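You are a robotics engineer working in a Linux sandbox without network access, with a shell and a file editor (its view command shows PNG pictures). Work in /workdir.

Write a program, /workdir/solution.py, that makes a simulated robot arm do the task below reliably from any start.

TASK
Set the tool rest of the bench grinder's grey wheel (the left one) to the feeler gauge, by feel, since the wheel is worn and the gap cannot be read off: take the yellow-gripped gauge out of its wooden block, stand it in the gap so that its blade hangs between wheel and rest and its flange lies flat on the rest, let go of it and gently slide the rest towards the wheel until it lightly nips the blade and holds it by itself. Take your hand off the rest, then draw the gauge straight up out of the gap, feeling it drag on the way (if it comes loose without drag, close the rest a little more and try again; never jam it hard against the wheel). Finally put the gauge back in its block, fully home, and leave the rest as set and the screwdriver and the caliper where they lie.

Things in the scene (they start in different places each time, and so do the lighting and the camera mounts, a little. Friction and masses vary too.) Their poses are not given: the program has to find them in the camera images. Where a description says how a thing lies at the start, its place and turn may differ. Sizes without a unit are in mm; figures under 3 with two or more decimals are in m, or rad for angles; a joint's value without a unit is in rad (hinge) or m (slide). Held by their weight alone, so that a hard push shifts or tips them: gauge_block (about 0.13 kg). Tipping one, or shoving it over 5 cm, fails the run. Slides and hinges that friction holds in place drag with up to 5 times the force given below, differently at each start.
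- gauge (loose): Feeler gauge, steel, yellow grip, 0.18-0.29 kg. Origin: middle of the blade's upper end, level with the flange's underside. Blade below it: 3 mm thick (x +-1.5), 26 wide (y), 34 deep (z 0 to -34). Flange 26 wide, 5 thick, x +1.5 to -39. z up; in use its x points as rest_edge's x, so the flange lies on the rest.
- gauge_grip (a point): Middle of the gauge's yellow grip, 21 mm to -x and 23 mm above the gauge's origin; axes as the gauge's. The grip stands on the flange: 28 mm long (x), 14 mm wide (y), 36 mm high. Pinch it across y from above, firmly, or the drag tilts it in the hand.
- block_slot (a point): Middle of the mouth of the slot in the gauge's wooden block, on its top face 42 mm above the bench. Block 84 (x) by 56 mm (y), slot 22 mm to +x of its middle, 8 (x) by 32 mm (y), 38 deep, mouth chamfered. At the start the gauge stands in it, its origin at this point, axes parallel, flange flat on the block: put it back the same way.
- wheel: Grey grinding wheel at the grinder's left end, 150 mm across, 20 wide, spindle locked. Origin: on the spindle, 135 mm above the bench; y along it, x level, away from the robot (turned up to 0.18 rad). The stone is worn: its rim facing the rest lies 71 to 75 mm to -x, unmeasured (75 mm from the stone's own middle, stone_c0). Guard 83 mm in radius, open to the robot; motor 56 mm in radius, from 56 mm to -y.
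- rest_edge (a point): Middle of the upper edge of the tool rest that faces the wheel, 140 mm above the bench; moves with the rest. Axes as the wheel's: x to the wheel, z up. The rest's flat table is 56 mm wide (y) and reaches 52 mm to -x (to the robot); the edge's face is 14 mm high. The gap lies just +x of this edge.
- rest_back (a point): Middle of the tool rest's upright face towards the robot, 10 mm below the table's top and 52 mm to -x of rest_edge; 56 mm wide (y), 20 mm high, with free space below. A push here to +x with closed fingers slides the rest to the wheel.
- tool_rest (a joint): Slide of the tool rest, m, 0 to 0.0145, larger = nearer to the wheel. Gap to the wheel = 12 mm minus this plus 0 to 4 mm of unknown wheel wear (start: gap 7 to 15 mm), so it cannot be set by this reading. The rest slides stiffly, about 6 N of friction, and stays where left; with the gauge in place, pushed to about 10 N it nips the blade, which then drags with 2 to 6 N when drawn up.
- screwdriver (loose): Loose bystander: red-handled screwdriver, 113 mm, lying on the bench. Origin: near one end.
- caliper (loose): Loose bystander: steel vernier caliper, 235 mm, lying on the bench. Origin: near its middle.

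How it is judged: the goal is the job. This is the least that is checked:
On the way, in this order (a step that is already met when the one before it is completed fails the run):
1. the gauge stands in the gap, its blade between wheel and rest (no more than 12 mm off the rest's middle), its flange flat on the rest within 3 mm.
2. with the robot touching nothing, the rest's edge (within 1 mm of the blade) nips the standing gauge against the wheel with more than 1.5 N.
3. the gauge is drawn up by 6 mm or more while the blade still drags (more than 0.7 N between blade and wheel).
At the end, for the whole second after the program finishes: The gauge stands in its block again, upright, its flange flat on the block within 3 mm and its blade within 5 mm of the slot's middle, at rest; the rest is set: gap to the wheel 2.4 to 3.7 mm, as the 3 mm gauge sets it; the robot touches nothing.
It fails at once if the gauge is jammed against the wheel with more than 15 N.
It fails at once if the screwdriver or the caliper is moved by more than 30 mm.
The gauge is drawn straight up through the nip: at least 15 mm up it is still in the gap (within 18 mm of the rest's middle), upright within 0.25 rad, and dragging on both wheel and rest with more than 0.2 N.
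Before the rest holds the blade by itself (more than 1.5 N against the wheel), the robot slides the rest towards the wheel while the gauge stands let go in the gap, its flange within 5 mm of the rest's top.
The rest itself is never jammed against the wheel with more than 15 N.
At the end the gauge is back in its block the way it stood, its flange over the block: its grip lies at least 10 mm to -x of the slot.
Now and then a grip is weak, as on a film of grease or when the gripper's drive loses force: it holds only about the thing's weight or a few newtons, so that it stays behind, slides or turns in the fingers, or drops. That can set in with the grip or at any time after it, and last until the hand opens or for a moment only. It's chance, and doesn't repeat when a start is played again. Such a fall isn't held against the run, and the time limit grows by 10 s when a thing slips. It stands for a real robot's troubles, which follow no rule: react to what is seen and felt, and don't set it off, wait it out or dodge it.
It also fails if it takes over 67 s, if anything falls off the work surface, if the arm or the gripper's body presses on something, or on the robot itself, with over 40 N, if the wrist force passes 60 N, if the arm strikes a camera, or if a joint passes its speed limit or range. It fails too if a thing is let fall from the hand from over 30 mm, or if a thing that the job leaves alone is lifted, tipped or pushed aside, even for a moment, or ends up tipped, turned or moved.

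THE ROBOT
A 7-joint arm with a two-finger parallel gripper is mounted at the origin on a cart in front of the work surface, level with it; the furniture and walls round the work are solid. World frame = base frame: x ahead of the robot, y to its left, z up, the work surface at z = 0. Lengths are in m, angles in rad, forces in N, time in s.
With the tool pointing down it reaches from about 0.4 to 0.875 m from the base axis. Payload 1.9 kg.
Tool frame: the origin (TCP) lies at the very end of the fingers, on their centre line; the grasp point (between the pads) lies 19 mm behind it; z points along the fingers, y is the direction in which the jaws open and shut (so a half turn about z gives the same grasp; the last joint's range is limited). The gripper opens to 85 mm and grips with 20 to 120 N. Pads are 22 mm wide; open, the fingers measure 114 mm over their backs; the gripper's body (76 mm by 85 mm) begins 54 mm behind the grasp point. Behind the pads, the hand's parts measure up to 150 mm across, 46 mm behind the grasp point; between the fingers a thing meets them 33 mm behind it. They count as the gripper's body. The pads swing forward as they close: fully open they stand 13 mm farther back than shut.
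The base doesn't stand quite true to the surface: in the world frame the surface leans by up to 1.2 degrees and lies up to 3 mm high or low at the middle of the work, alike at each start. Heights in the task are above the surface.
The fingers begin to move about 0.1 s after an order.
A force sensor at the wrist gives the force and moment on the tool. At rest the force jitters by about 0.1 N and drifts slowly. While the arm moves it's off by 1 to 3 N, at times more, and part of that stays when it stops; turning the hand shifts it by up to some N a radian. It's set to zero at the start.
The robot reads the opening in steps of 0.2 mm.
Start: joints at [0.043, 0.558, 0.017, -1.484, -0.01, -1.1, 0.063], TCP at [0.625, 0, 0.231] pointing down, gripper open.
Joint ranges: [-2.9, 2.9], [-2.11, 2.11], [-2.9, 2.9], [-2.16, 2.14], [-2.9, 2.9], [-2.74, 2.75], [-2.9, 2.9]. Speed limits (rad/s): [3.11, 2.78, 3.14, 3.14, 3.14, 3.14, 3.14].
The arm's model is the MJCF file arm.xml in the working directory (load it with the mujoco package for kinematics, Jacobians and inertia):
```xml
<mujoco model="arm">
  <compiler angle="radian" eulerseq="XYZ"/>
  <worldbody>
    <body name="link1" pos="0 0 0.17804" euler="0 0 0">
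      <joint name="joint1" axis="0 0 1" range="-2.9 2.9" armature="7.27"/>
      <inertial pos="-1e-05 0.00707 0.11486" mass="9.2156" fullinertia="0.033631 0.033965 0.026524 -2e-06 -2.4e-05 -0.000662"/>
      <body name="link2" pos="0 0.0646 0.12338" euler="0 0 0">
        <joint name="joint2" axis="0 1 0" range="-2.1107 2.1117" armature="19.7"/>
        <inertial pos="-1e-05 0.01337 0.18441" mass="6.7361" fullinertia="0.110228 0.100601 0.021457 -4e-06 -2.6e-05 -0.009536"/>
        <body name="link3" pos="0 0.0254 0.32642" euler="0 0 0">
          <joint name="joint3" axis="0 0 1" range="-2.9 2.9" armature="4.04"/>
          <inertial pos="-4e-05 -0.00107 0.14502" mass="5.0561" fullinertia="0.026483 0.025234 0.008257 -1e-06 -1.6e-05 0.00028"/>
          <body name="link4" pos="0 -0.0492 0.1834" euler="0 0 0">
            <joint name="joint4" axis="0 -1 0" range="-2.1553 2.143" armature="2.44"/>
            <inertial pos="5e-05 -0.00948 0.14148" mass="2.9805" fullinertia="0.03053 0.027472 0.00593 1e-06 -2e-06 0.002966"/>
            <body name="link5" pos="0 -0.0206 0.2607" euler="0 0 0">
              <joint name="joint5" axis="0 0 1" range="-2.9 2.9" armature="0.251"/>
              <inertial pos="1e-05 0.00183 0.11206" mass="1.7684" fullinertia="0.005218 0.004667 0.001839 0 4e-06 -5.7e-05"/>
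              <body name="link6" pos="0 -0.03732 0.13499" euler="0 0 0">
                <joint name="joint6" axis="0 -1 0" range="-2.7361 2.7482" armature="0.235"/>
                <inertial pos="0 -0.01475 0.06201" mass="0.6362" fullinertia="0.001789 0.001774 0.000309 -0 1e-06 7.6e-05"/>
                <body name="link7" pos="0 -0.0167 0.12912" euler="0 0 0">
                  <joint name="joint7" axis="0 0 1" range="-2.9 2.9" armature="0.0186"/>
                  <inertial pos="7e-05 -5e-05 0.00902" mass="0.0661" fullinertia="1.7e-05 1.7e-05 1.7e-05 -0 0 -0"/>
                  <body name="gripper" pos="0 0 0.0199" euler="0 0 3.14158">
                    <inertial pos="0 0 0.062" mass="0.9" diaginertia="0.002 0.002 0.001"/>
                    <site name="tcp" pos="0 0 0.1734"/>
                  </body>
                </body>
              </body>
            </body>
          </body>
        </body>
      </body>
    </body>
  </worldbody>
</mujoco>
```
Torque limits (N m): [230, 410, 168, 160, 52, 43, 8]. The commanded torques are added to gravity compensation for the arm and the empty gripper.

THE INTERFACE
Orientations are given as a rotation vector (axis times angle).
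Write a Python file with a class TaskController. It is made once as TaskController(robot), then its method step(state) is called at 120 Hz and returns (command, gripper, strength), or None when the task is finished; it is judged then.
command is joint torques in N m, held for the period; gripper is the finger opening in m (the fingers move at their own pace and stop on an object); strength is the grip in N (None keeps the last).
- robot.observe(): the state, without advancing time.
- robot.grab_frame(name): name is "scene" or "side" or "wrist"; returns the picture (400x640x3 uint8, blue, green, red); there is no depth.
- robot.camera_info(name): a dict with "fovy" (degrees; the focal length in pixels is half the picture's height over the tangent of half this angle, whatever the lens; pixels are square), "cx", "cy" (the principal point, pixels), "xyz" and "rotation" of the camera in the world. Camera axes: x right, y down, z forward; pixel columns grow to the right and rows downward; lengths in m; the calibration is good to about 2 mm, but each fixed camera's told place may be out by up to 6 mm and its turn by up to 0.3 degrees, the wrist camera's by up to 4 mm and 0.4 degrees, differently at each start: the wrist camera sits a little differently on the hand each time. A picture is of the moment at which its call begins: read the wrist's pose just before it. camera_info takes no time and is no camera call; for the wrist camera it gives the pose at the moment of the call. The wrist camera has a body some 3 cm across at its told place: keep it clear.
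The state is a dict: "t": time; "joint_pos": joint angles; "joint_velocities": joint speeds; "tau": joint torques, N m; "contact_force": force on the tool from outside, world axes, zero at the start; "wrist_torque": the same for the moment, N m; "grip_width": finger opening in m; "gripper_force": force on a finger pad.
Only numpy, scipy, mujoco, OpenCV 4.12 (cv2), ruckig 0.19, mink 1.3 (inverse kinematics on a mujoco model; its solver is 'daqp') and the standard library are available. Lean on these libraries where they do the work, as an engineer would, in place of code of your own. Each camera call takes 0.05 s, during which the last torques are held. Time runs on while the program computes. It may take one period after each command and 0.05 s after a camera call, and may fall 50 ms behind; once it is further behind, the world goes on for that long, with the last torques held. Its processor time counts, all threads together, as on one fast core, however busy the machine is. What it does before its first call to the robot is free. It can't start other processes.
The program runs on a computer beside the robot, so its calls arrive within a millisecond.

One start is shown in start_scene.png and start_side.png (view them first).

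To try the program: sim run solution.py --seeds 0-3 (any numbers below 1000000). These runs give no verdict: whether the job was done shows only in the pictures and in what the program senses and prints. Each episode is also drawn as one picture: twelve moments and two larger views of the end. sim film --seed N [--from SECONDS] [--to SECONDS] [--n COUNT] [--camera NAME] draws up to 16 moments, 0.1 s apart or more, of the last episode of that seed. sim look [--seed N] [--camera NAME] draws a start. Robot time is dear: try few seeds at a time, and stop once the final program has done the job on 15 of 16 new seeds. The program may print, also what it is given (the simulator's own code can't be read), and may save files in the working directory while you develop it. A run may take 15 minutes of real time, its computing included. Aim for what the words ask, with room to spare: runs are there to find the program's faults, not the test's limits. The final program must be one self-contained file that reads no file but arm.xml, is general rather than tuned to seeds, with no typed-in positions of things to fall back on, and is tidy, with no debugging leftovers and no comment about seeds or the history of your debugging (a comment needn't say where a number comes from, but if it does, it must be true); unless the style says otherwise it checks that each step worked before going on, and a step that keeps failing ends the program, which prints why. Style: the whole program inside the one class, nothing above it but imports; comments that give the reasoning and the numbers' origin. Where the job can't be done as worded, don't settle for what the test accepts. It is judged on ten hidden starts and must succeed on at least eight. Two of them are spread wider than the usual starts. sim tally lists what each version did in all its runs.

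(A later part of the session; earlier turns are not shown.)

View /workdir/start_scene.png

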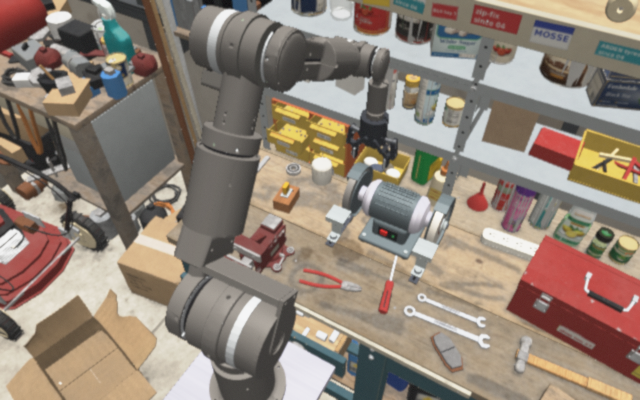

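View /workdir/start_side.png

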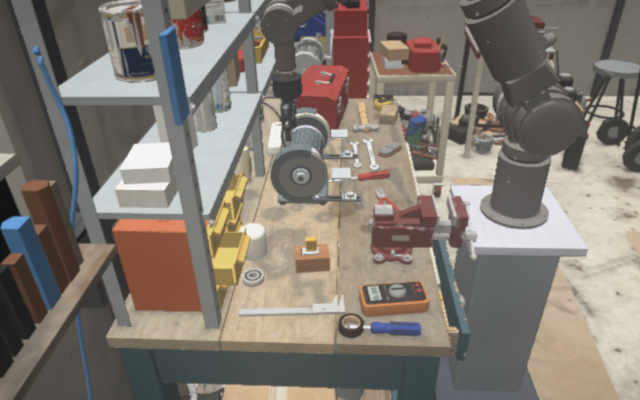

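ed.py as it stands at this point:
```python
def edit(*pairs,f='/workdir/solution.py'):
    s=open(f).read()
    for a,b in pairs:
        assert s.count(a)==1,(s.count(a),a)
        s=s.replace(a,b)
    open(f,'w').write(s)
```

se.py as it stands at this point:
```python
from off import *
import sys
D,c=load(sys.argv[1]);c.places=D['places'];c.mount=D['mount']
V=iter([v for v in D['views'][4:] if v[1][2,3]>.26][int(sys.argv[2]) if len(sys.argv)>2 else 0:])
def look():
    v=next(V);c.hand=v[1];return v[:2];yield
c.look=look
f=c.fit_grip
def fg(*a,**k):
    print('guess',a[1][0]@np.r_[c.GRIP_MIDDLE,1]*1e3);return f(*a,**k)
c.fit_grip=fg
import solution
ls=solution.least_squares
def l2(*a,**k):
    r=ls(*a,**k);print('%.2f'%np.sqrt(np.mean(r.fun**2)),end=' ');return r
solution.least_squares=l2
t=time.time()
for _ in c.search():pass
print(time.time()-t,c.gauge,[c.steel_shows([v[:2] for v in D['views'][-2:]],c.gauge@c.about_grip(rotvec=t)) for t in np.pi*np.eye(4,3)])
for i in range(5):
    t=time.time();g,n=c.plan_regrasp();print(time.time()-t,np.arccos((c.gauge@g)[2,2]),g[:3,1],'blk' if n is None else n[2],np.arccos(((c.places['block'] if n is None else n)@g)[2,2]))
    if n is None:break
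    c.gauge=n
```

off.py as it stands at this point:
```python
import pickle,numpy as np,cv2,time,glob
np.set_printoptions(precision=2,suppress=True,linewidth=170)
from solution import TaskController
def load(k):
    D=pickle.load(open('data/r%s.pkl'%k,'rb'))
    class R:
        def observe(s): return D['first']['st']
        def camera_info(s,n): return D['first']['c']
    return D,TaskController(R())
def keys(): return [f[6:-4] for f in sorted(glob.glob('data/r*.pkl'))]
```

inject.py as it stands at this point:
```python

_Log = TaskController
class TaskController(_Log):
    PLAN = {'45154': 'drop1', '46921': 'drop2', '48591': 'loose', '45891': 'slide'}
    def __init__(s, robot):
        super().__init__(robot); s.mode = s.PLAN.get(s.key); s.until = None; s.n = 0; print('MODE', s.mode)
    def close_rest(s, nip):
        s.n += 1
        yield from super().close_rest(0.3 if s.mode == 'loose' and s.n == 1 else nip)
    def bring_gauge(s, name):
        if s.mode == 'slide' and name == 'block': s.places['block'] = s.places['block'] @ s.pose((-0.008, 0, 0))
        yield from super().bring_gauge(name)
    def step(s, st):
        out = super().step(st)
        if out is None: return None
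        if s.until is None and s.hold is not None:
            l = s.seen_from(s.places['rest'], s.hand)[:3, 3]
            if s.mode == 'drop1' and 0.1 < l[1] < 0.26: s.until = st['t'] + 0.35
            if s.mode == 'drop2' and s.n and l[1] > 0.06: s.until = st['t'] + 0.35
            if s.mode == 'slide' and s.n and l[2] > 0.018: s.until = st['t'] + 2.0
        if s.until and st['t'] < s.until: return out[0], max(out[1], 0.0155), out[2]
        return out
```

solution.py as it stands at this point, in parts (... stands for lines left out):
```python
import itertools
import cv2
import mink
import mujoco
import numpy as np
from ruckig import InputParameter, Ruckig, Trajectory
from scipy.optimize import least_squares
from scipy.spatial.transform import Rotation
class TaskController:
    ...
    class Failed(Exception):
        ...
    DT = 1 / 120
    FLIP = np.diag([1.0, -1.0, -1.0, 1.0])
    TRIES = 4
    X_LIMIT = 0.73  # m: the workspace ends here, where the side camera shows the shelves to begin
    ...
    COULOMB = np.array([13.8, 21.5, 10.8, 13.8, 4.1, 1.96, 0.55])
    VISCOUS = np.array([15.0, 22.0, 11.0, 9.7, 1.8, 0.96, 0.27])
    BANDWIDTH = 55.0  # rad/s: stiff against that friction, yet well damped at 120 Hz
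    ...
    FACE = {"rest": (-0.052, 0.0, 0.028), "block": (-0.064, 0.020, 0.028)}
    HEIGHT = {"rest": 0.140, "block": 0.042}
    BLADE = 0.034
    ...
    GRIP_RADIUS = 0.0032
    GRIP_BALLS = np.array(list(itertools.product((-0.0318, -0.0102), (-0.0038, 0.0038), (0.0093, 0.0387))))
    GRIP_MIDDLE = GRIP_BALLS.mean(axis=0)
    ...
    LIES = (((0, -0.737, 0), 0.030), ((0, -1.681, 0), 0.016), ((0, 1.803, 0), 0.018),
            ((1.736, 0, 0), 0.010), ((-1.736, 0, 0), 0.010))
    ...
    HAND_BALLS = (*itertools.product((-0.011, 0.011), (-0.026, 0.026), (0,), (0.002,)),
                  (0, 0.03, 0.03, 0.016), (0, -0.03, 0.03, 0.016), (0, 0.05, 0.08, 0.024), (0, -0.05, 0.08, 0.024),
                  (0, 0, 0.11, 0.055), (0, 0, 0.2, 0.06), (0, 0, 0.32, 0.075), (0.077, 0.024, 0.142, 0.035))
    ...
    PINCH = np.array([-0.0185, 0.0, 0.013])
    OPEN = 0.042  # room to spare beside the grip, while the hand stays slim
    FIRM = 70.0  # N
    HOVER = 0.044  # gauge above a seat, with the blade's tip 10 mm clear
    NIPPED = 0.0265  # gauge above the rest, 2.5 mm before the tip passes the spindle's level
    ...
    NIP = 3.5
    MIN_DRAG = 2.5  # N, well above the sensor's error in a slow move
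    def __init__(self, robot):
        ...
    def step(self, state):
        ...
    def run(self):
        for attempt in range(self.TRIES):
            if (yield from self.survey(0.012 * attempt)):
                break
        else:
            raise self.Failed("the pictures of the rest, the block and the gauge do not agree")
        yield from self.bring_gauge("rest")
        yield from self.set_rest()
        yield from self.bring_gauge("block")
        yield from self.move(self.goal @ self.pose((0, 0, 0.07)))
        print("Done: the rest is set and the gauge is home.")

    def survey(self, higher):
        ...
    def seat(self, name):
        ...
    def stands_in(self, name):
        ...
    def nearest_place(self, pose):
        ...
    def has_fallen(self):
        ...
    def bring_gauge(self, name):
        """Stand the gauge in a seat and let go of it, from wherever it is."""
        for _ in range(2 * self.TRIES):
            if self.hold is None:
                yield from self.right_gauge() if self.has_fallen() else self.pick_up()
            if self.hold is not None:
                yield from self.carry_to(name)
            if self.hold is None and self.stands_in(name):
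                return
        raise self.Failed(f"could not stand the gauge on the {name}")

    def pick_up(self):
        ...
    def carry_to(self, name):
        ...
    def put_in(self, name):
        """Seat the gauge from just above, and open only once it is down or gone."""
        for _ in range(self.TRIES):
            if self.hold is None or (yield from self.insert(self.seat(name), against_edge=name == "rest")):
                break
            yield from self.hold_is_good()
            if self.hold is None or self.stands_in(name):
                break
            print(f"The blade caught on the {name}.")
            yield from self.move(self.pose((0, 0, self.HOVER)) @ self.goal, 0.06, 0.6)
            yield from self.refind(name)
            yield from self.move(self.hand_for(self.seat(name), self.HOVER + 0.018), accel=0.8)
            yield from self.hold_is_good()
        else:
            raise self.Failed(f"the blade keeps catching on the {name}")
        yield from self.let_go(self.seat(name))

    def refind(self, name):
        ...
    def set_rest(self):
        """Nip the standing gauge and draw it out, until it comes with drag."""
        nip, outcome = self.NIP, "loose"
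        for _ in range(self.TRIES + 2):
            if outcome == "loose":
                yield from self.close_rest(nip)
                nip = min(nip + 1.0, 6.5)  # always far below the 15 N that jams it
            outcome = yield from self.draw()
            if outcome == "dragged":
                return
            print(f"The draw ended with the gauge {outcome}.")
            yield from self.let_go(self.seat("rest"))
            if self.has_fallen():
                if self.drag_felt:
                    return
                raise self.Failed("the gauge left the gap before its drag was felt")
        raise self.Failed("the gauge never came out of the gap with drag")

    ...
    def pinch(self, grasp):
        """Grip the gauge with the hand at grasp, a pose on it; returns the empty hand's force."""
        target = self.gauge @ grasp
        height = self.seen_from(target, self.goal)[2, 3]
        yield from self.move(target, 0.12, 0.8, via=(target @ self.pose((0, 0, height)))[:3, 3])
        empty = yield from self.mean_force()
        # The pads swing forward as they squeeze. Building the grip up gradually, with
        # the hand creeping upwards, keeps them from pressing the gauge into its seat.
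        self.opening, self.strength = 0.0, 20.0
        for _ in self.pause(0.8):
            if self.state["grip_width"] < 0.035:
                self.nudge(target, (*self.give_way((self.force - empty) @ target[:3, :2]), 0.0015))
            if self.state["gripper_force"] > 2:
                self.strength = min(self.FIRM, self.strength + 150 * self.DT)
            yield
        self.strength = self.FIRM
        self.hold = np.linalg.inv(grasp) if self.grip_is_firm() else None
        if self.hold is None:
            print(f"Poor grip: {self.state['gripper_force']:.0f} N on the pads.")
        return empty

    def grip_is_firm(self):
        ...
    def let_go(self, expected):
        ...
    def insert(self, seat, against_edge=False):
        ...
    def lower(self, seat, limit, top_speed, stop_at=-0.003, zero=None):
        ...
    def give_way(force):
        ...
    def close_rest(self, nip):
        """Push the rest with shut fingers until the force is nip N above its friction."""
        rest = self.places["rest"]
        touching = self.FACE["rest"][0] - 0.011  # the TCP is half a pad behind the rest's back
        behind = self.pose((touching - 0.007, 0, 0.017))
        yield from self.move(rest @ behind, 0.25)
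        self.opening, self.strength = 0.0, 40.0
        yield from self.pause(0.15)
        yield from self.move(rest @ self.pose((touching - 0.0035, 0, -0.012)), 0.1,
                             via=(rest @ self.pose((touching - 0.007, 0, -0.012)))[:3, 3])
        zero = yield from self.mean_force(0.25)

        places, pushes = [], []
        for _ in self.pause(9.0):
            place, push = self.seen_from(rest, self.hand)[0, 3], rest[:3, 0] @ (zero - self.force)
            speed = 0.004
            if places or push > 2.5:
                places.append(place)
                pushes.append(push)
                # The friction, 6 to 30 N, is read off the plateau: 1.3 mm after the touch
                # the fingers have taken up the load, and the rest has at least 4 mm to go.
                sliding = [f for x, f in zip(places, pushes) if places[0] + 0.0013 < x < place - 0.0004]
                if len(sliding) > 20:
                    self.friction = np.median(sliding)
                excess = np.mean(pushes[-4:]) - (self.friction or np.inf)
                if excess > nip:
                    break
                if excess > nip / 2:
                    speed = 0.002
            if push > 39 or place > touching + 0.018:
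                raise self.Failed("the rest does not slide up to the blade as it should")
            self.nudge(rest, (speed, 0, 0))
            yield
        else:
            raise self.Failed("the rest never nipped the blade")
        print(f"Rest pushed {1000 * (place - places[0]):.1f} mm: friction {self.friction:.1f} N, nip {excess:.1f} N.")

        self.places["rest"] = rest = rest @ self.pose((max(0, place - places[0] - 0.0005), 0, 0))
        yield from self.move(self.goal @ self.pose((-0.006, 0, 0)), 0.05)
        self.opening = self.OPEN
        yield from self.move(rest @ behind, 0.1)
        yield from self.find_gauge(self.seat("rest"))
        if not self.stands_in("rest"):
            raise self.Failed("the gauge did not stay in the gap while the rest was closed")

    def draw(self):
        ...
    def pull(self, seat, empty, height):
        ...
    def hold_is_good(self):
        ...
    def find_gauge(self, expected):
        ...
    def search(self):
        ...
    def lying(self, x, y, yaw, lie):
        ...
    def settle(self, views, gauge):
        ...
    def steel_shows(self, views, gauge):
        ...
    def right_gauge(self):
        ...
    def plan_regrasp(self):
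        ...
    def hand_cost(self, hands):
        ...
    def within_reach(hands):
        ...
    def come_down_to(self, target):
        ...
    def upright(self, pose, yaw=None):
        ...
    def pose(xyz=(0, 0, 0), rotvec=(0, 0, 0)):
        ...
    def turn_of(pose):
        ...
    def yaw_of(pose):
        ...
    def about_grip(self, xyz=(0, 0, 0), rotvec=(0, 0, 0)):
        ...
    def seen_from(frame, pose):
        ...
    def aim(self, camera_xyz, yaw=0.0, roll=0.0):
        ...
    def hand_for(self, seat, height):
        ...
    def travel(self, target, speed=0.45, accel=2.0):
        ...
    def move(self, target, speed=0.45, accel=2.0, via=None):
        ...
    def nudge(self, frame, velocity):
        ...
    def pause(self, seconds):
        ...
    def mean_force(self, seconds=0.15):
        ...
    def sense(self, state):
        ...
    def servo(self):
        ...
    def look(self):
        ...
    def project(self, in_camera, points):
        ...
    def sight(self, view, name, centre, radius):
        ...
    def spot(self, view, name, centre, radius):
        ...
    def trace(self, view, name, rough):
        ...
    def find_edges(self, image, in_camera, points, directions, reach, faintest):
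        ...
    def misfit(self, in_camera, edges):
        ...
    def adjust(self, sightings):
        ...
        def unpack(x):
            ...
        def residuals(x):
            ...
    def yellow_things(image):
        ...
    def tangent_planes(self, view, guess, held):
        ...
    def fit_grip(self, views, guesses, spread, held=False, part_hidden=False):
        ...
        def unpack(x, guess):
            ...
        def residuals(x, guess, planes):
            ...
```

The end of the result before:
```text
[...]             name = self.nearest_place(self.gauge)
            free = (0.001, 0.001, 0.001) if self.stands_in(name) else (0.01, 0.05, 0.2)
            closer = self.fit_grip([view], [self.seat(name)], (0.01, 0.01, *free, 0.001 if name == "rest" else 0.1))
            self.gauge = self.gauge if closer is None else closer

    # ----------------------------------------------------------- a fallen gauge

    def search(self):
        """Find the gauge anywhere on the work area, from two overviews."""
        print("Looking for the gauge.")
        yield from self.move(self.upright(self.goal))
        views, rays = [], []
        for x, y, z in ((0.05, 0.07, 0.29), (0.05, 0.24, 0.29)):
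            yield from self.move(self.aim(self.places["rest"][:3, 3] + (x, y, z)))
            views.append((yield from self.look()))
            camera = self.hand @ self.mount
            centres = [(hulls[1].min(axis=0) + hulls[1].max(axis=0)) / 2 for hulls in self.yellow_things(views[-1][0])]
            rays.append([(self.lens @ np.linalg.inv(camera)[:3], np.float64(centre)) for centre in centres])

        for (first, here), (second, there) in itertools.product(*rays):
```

```bash
cd /workdir; python - <<'E'
from ed import edit
edit(('''        yield from self.move(self.goal @ self.pose((0, 0, 0.07)))
''','''        height = self.seen_from(self.places["block"], self.goal)[2, 3]
        yield from self.move(self.goal @ self.pose((0, 0, max(0, 0.07 - height))))
'''),
('''            yield from self.move(self.pose((0, 0, self.HOVER)) @ self.goal, 0.06, 0.6)
''','''            rise = max(0.01, self.HOVER - self.seen_from(self.places[name], self.gauge)[2, 3])
            yield from self.move(self.pose((0, 0, rise)) @ self.goal, 0.06, 0.6)
'''),
('''        if not self.stands_in("rest"):
            raise''','''        if self.has_fallen():
            raise'''),
('''            if self.hold is None:
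                yield from self.right_gauge() if self.has_fallen() else self.pick_up()
''','''            if self.hold is None:
                yield from (self.right_gauge() if self.has_fallen() else self.pick_up())
'''),
('''            if self.has_fallen():
                if self.drag_felt:
                    return
''','''            if self.has_fallen():
                if self.drag_felt:  # the rest is set, and only the gauge has to be fetched
                    return
'''),
('''        places, pushes = [], []
''','''        trail, pushes = [], []
'''),('if places or push','if trail or push'),('places.append(place)','trail.append(place)'),('zip(places, pushes) if places[0]','zip(trail, pushes) if trail[0]'),
('(place - places[0]):.1f','(place - trail[0]):.1f'),
('''        self.places["rest"] = rest = rest @ self.pose((max(0, place - places[0]''','''        # About half a millimetre of the stroke went into the fingers' give.
        self.places["rest"] = rest = rest @ self.pose((max(0, place - trail[0]'''),
('''            if push > 39 or''','''            # Beyond the stiffest slide plus a nip, or beyond the slide's travel, something is wrong.
            if push > 39 or'''))
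edit(("0.1 < l[1] < 0.26","0.1 < l[1] < 0.235"),("'45154': 'drop1'","'46895': 'drop1'"),("l[2] > 0.018: s.until = st['t'] + 2.0","l[2] > 0.028: s.until = st['t'] + 0.6"),("if s.mode == 'slide' and name","if s.mode == 'miss' and name"),f='inject.py')
E
cat solution.py logger.py inject.py > dev.py; sim run dev.py --seeds 1,4,12
```

```text
seed 1: ran (15.16 s, 0.48 s of it while the program computed)
  peaks (forces smoothed over 0.04 s; joint_speed as a share of its limit): {'wrist_N': 3.03, 'joint_speed': 0.6}
  printed:
    MODE drop1
    mount [ 2.31 -1.46  0.1 ] [2.24 1.25 2.75] up [ -9.43 -12.  ] inl [80, 80, 75, 75, 80]
    rest [517.56  46.91 139.76] 0.16  block [611.83 324.38  45.96] -0.38
       fit 5.0 free [ 0.19 -0.1   0.84] [-10.   6.  -4.]
       fit 8.3 held [ 0.23  0.06 -0.57] [-0. -3.  2.]
    The gauge has slipped out of the fingers.
       fit none
    Looking for the gauge.
    Stopped: the gauge has fallen where the hand cannot pinch its grip
    KEY 46895 w 2.2695739265093033 travel 3.4, pinch 5.0, travel 8.3, let_go 10.3, search 10.9, right_gauge 13.8
seed 4: ran (31.06 s, 0.22 s of it while the program computed)
  peaks (forces smoothed over 0.04 s; joint_speed as a share of its limit): {'wrist_N': 16.24, 'joint_speed': 0.46}
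  printed:
    MODE slide
    mount [-0.23  0.32 -0.08] [2.94 1.55 2.55] up [ -9.03 -11.53] inl [80, 80, 79, 74, 80]
    rest [579.31  16.19 136.91] -0.15  block [583.04 214.2   41.22] 0.04
       fit 4.8 free [0.06 0.02 0.34] [-9.  3.  5.]
       fit 8.1 held [-0.02 -0.   -0.34] [ 0. 21. -0.]
       fit 9.7 held [-0.03 -0.   -0.01] [ 0. 21. -1.]
       fit 13.4 free [-2.13 -0.17  0.29] [-11.   9.   7.]
    Rest pushed 7.2 mm: friction 12.4 N, nip 3.6 N.
       fit 18.1 free [-1.86 -0.16 -0.51] [-9.  4.  6.]
       fit 21.0 held [-0.17 -0.09  1.42] [ 0. -3. -1.]
    The draw ended with the gauge slipping.
       fit 21.5 free [-2.18 -0.18 18.35] [ -6. -12.   5.]
       fit 21.5 free [-2.19 -0.25 18.29] [ -4. -16.   0.]
       fit 23.3 held [-0.16 -0.1  -0.32] [-1. 21. -1.]
    Drag 7.2 N.
       fit 23.5 held [-0.16 -0.1   0.01] [-1. 21. -1.]
       fit 24.6 held [-0.06  0.01 -0.03] [ 1. 24.  1.]
       fit 26.2 held [0.12 0.03 0.34] [ 0. 19.  1.]
       fit 29.1 free [ 0.14 -0.26 -0.42] [-0. -3.  2.]
    Done: the rest is set and the gauge is home.
    KEY 45891 w 2.775915667149132 travel 3.5, pinch 4.8, travel 8.1, insert 9.7, let_go 12.9, close_rest 13.4, pinch 18.1, pull 19.9, let_go 21.0, pinch 21.5, pull 22.8, pull 23.3, pull 23.5, travel 24.6, insert 26.2, let_go 28.6
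seed 12: ran (29.96 s, 0.2 s of it while the program computed)
  peaks (forces smoothed over 0.04 s; joint_speed as a share of its limit): {'wrist_N': 12.63, 'joint_speed': 0.47}
  printed:
    MODE None
    mount [-0.74  0.54  2.18] [-0.02  4.81 -0.91] up [-7.86 -5.48] inl [80, 80, 75, 74, 80]
    rest [548.38  17.58 140.61] -0.08  block [642.65 138.16  44.  ] 0.20
       fit 4.7 free [ 0.33 -0.01  0.92] [-4.  5.  3.]
       fit 7.9 held [ 0.22  0.14 -0.07] [ 1. 12.  1.]
       fit 9.4 held [0.24 0.16 0.12] [ 1. 14.  1.]
       fit 13.2 free [-1.98 -0.02 -0.48] [-4.  8.  2.]
    Rest pushed 11.0 mm: friction 9.0 N, nip 3.6 N.
       fit 19.1 free [-1.46 -0.01 -0.98] [0. 3. 3.]
       fit 22.0 held [-0.04  0.15  0.55] [ 0. 12. -1.]
    Drag 5.7 N.
       fit 22.6 held [0.14 0.1  0.27] [-1.  9.  1.]
       fit 23.7 held [-0.1   0.17 -0.38] [ 0. 18.  1.]
       fit 25.1 held [-0.04  0.16  0.09] [ 0. 12. -1.]
       fit 28.0 free [-0.13 -0.29 -0.36] [ 3.  0. -4.]
    Done: the rest is set and the gauge is home.
    KEY 47445 w 2.316066496147692 travel 3.4, pinch 4.7, travel 7.9, insert 9.4, let_go 12.7, close_rest 13.2, pinch 19.1, pull 20.9, pull 22.0, pull 22.6, travel 23.7, insert 25.1, let_go 27.5
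seed 1 drawn, picture: /workdir/pics/film_35_1.png
seed 4 drawn, picture: /workdir/pics/film_35_4.png
seed 12 drawn, picture: /workdir/pics/film_35_12.png
3 run
```

```bash
cd /workdir; python se.py 46895 2>&1 | cut -c1-700 | head -8; python -c "
from off import *
D,c=load('46895');cv2.imwrite('n.png',np.hstack([v[0] for v in D['views'][-2:]]))"
```

View /workdir/n.png

```text
Looking for the gauge.
guess [ 391.84  263.67   27.18 1000.  ]
1.24 1.23 1.24 1.16 1.67 1.48 2.00 2.19 1.29 1.36 1.43 1.55 1.14 1.15 1.18 1.24 1.14 1.12 1.09 1.17 1.48 1.47 1.47 1.53 1.15 1.12 1.07 1.09 1.60 1.40 1.67 1.88 1.57 1.80 1.74 2.20 1.12 1.20 1.27 1.32 1.33 1.45 1.39 1.40 1.43 1.39 1.39 1.38 1.58 1.52 1.37 1.83 1.36 1.36 1.39 1.37 1.29 1.30 1.27 1.25 guess [ 394.58  264.32   19.19 1000.  ]
1.11 1.11 1.10 1.22 0.8368508815765381 [[ 0.24  0.24 -0.94  0.42]
 [ 0.06 -0.97 -0.23  0.27]
 [-0.97 -0.   -0.24  0.01]
 [ 0.    0.    0.    1.  ]] [np.float64(0.3136208334573316), np.float64(1.5073348091044048), np.float64(1.7254400871834714), np.float64(1.8951129106270912)]
Traceback (most recent call last):
```

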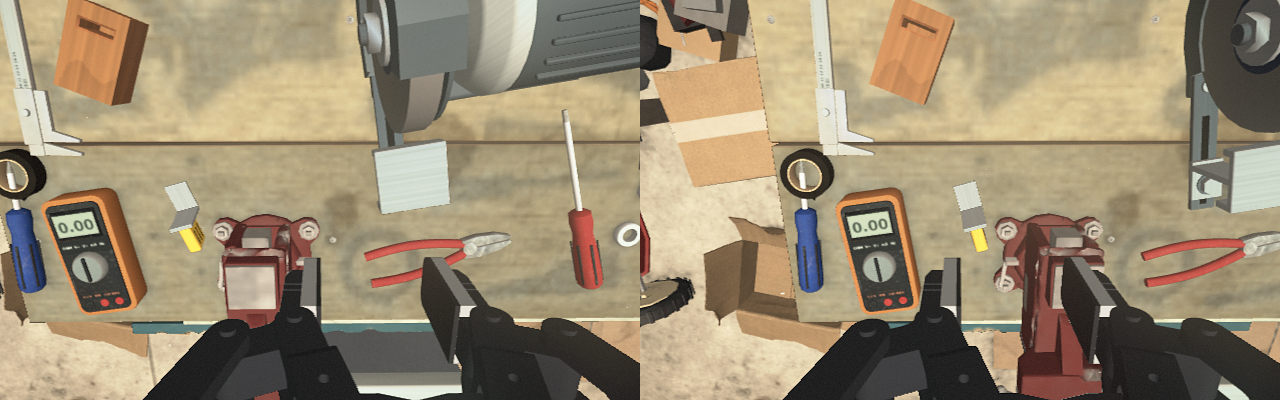

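```bash
cd /workdir; awk 'length>120' solution.py; sim run solution.py --seeds 100-107
```

```text
seed 100: ran (29.36 s, 0.08 s of it while the program computed)
  peaks (forces smoothed over 0.04 s; joint_speed as a share of its limit): {'wrist_N': 12.33, 'joint_speed': 0.47}
  printed:
    Rest pushed 7.1 mm: friction 8.3 N, nip 3.6 N.
    Drag 6.5 N.
    Done: the rest is set and the gauge is home.
seed 101: ran (30.6 s, 0.09 s of it while the program computed)
  peaks (forces smoothed over 0.04 s; joint_speed as a share of its limit): {'wrist_N': 12.89, 'joint_speed': 0.6}
  printed:
    Rest pushed 10.7 mm: friction 9.2 N, nip 3.7 N.
    Drag 4.6 N.
    Done: the rest is set and the gauge is home.
seed 102: ran (28.79 s, 0.08 s of it while the program computed)
  peaks (forces smoothed over 0.04 s; joint_speed as a share of its limit): {'wrist_N': 16.64, 'joint_speed': 0.57}
  printed:
    Rest pushed 7.3 mm: friction 12.1 N, nip 3.6 N.
    Drag 6.0 N.
    Done: the rest is set and the gauge is home.
seed 103: ran (28.96 s, 0.08 s of it while the program computed)
  peaks (forces smoothed over 0.04 s; joint_speed as a share of its limit): {'wrist_N': 11.18, 'joint_speed': 0.6}
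  printed:
    Rest pushed 5.1 mm: friction 6.7 N, nip 3.7 N.
    Drag 6.8 N.
    Done: the rest is set and the gauge is home.
seed 104: ran (33.67 s, 0.09 s of it while the program computed)
  peaks (forces smoothed over 0.04 s; joint_speed as a share of its limit): {'wrist_N': 17.32, 'joint_speed': 0.56}
  printed:
    Rest pushed 8.6 mm: friction 12.1 N, nip 3.5 N.
    The gauge has moved 2.6 mm and 0.01 rad in the fingers.
    The draw ended with the gauge slipping.
    Poor grip: 5 N on the pads.
    The draw ended with the gauge slipping.
    Drag 8.0 N.
    Done: the rest is set and the gauge is home.
seed 105: ran (29.47 s, 0.07 s of it while the program computed)
  peaks (forces smoothed over 0.04 s; joint_speed as a share of its limit): {'wrist_N': 17.05, 'joint_speed': 0.52}
  printed:
    Rest pushed 7.4 mm: friction 12.1 N, nip 3.7 N.
    Drag 7.6 N.
    Done: the rest is set and the gauge is home.
seed 106: ran (38.88 s, 0.78 s of it while the program computed)
  peaks (forces smoothed over 0.04 s; joint_speed as a share of its limit): {'wrist_N': 17.36, 'joint_speed': 0.63}
  printed:
    Looking for the gauge.
    Rest pushed 4.9 mm: friction 12.3 N, nip 3.5 N.
    The draw ended with the gauge slipping.
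    Looking for the gauge.
    Drag 6.6 N.
    Done: the rest is set and the gauge is home.
seed 107: ran (29.9 s, 0.1 s of it while the program computed)
  peaks (forces smoothed over 0.04 s; joint_speed as a share of its limit): {'wrist_N': 15.88, 'joint_speed': 0.47}
  printed:
    Rest pushed 6.5 mm: friction 12.0 N, nip 3.5 N.
    Drag 5.0 N.
    Done: the rest is set and the gauge is home.
seed 100 drawn, picture: /workdir/pics/film_43_100.png
seed 101 drawn, picture: /workdir/pics/film_43_101.png
seed 102 drawn, picture: /workdir/pics/film_43_102.png
seed 103 drawn, picture: /workdir/pics/film_43_103.png
seed 104 drawn, picture: /workdir/pics/film_43_104.png
seed 105 drawn, picture: /workdir/pics/film_43_105.png
seed 106 drawn, picture: /workdir/pics/film_43_106.png
seed 107 drawn, picture: /workdir/pics/film_43_107.png
8 run
```

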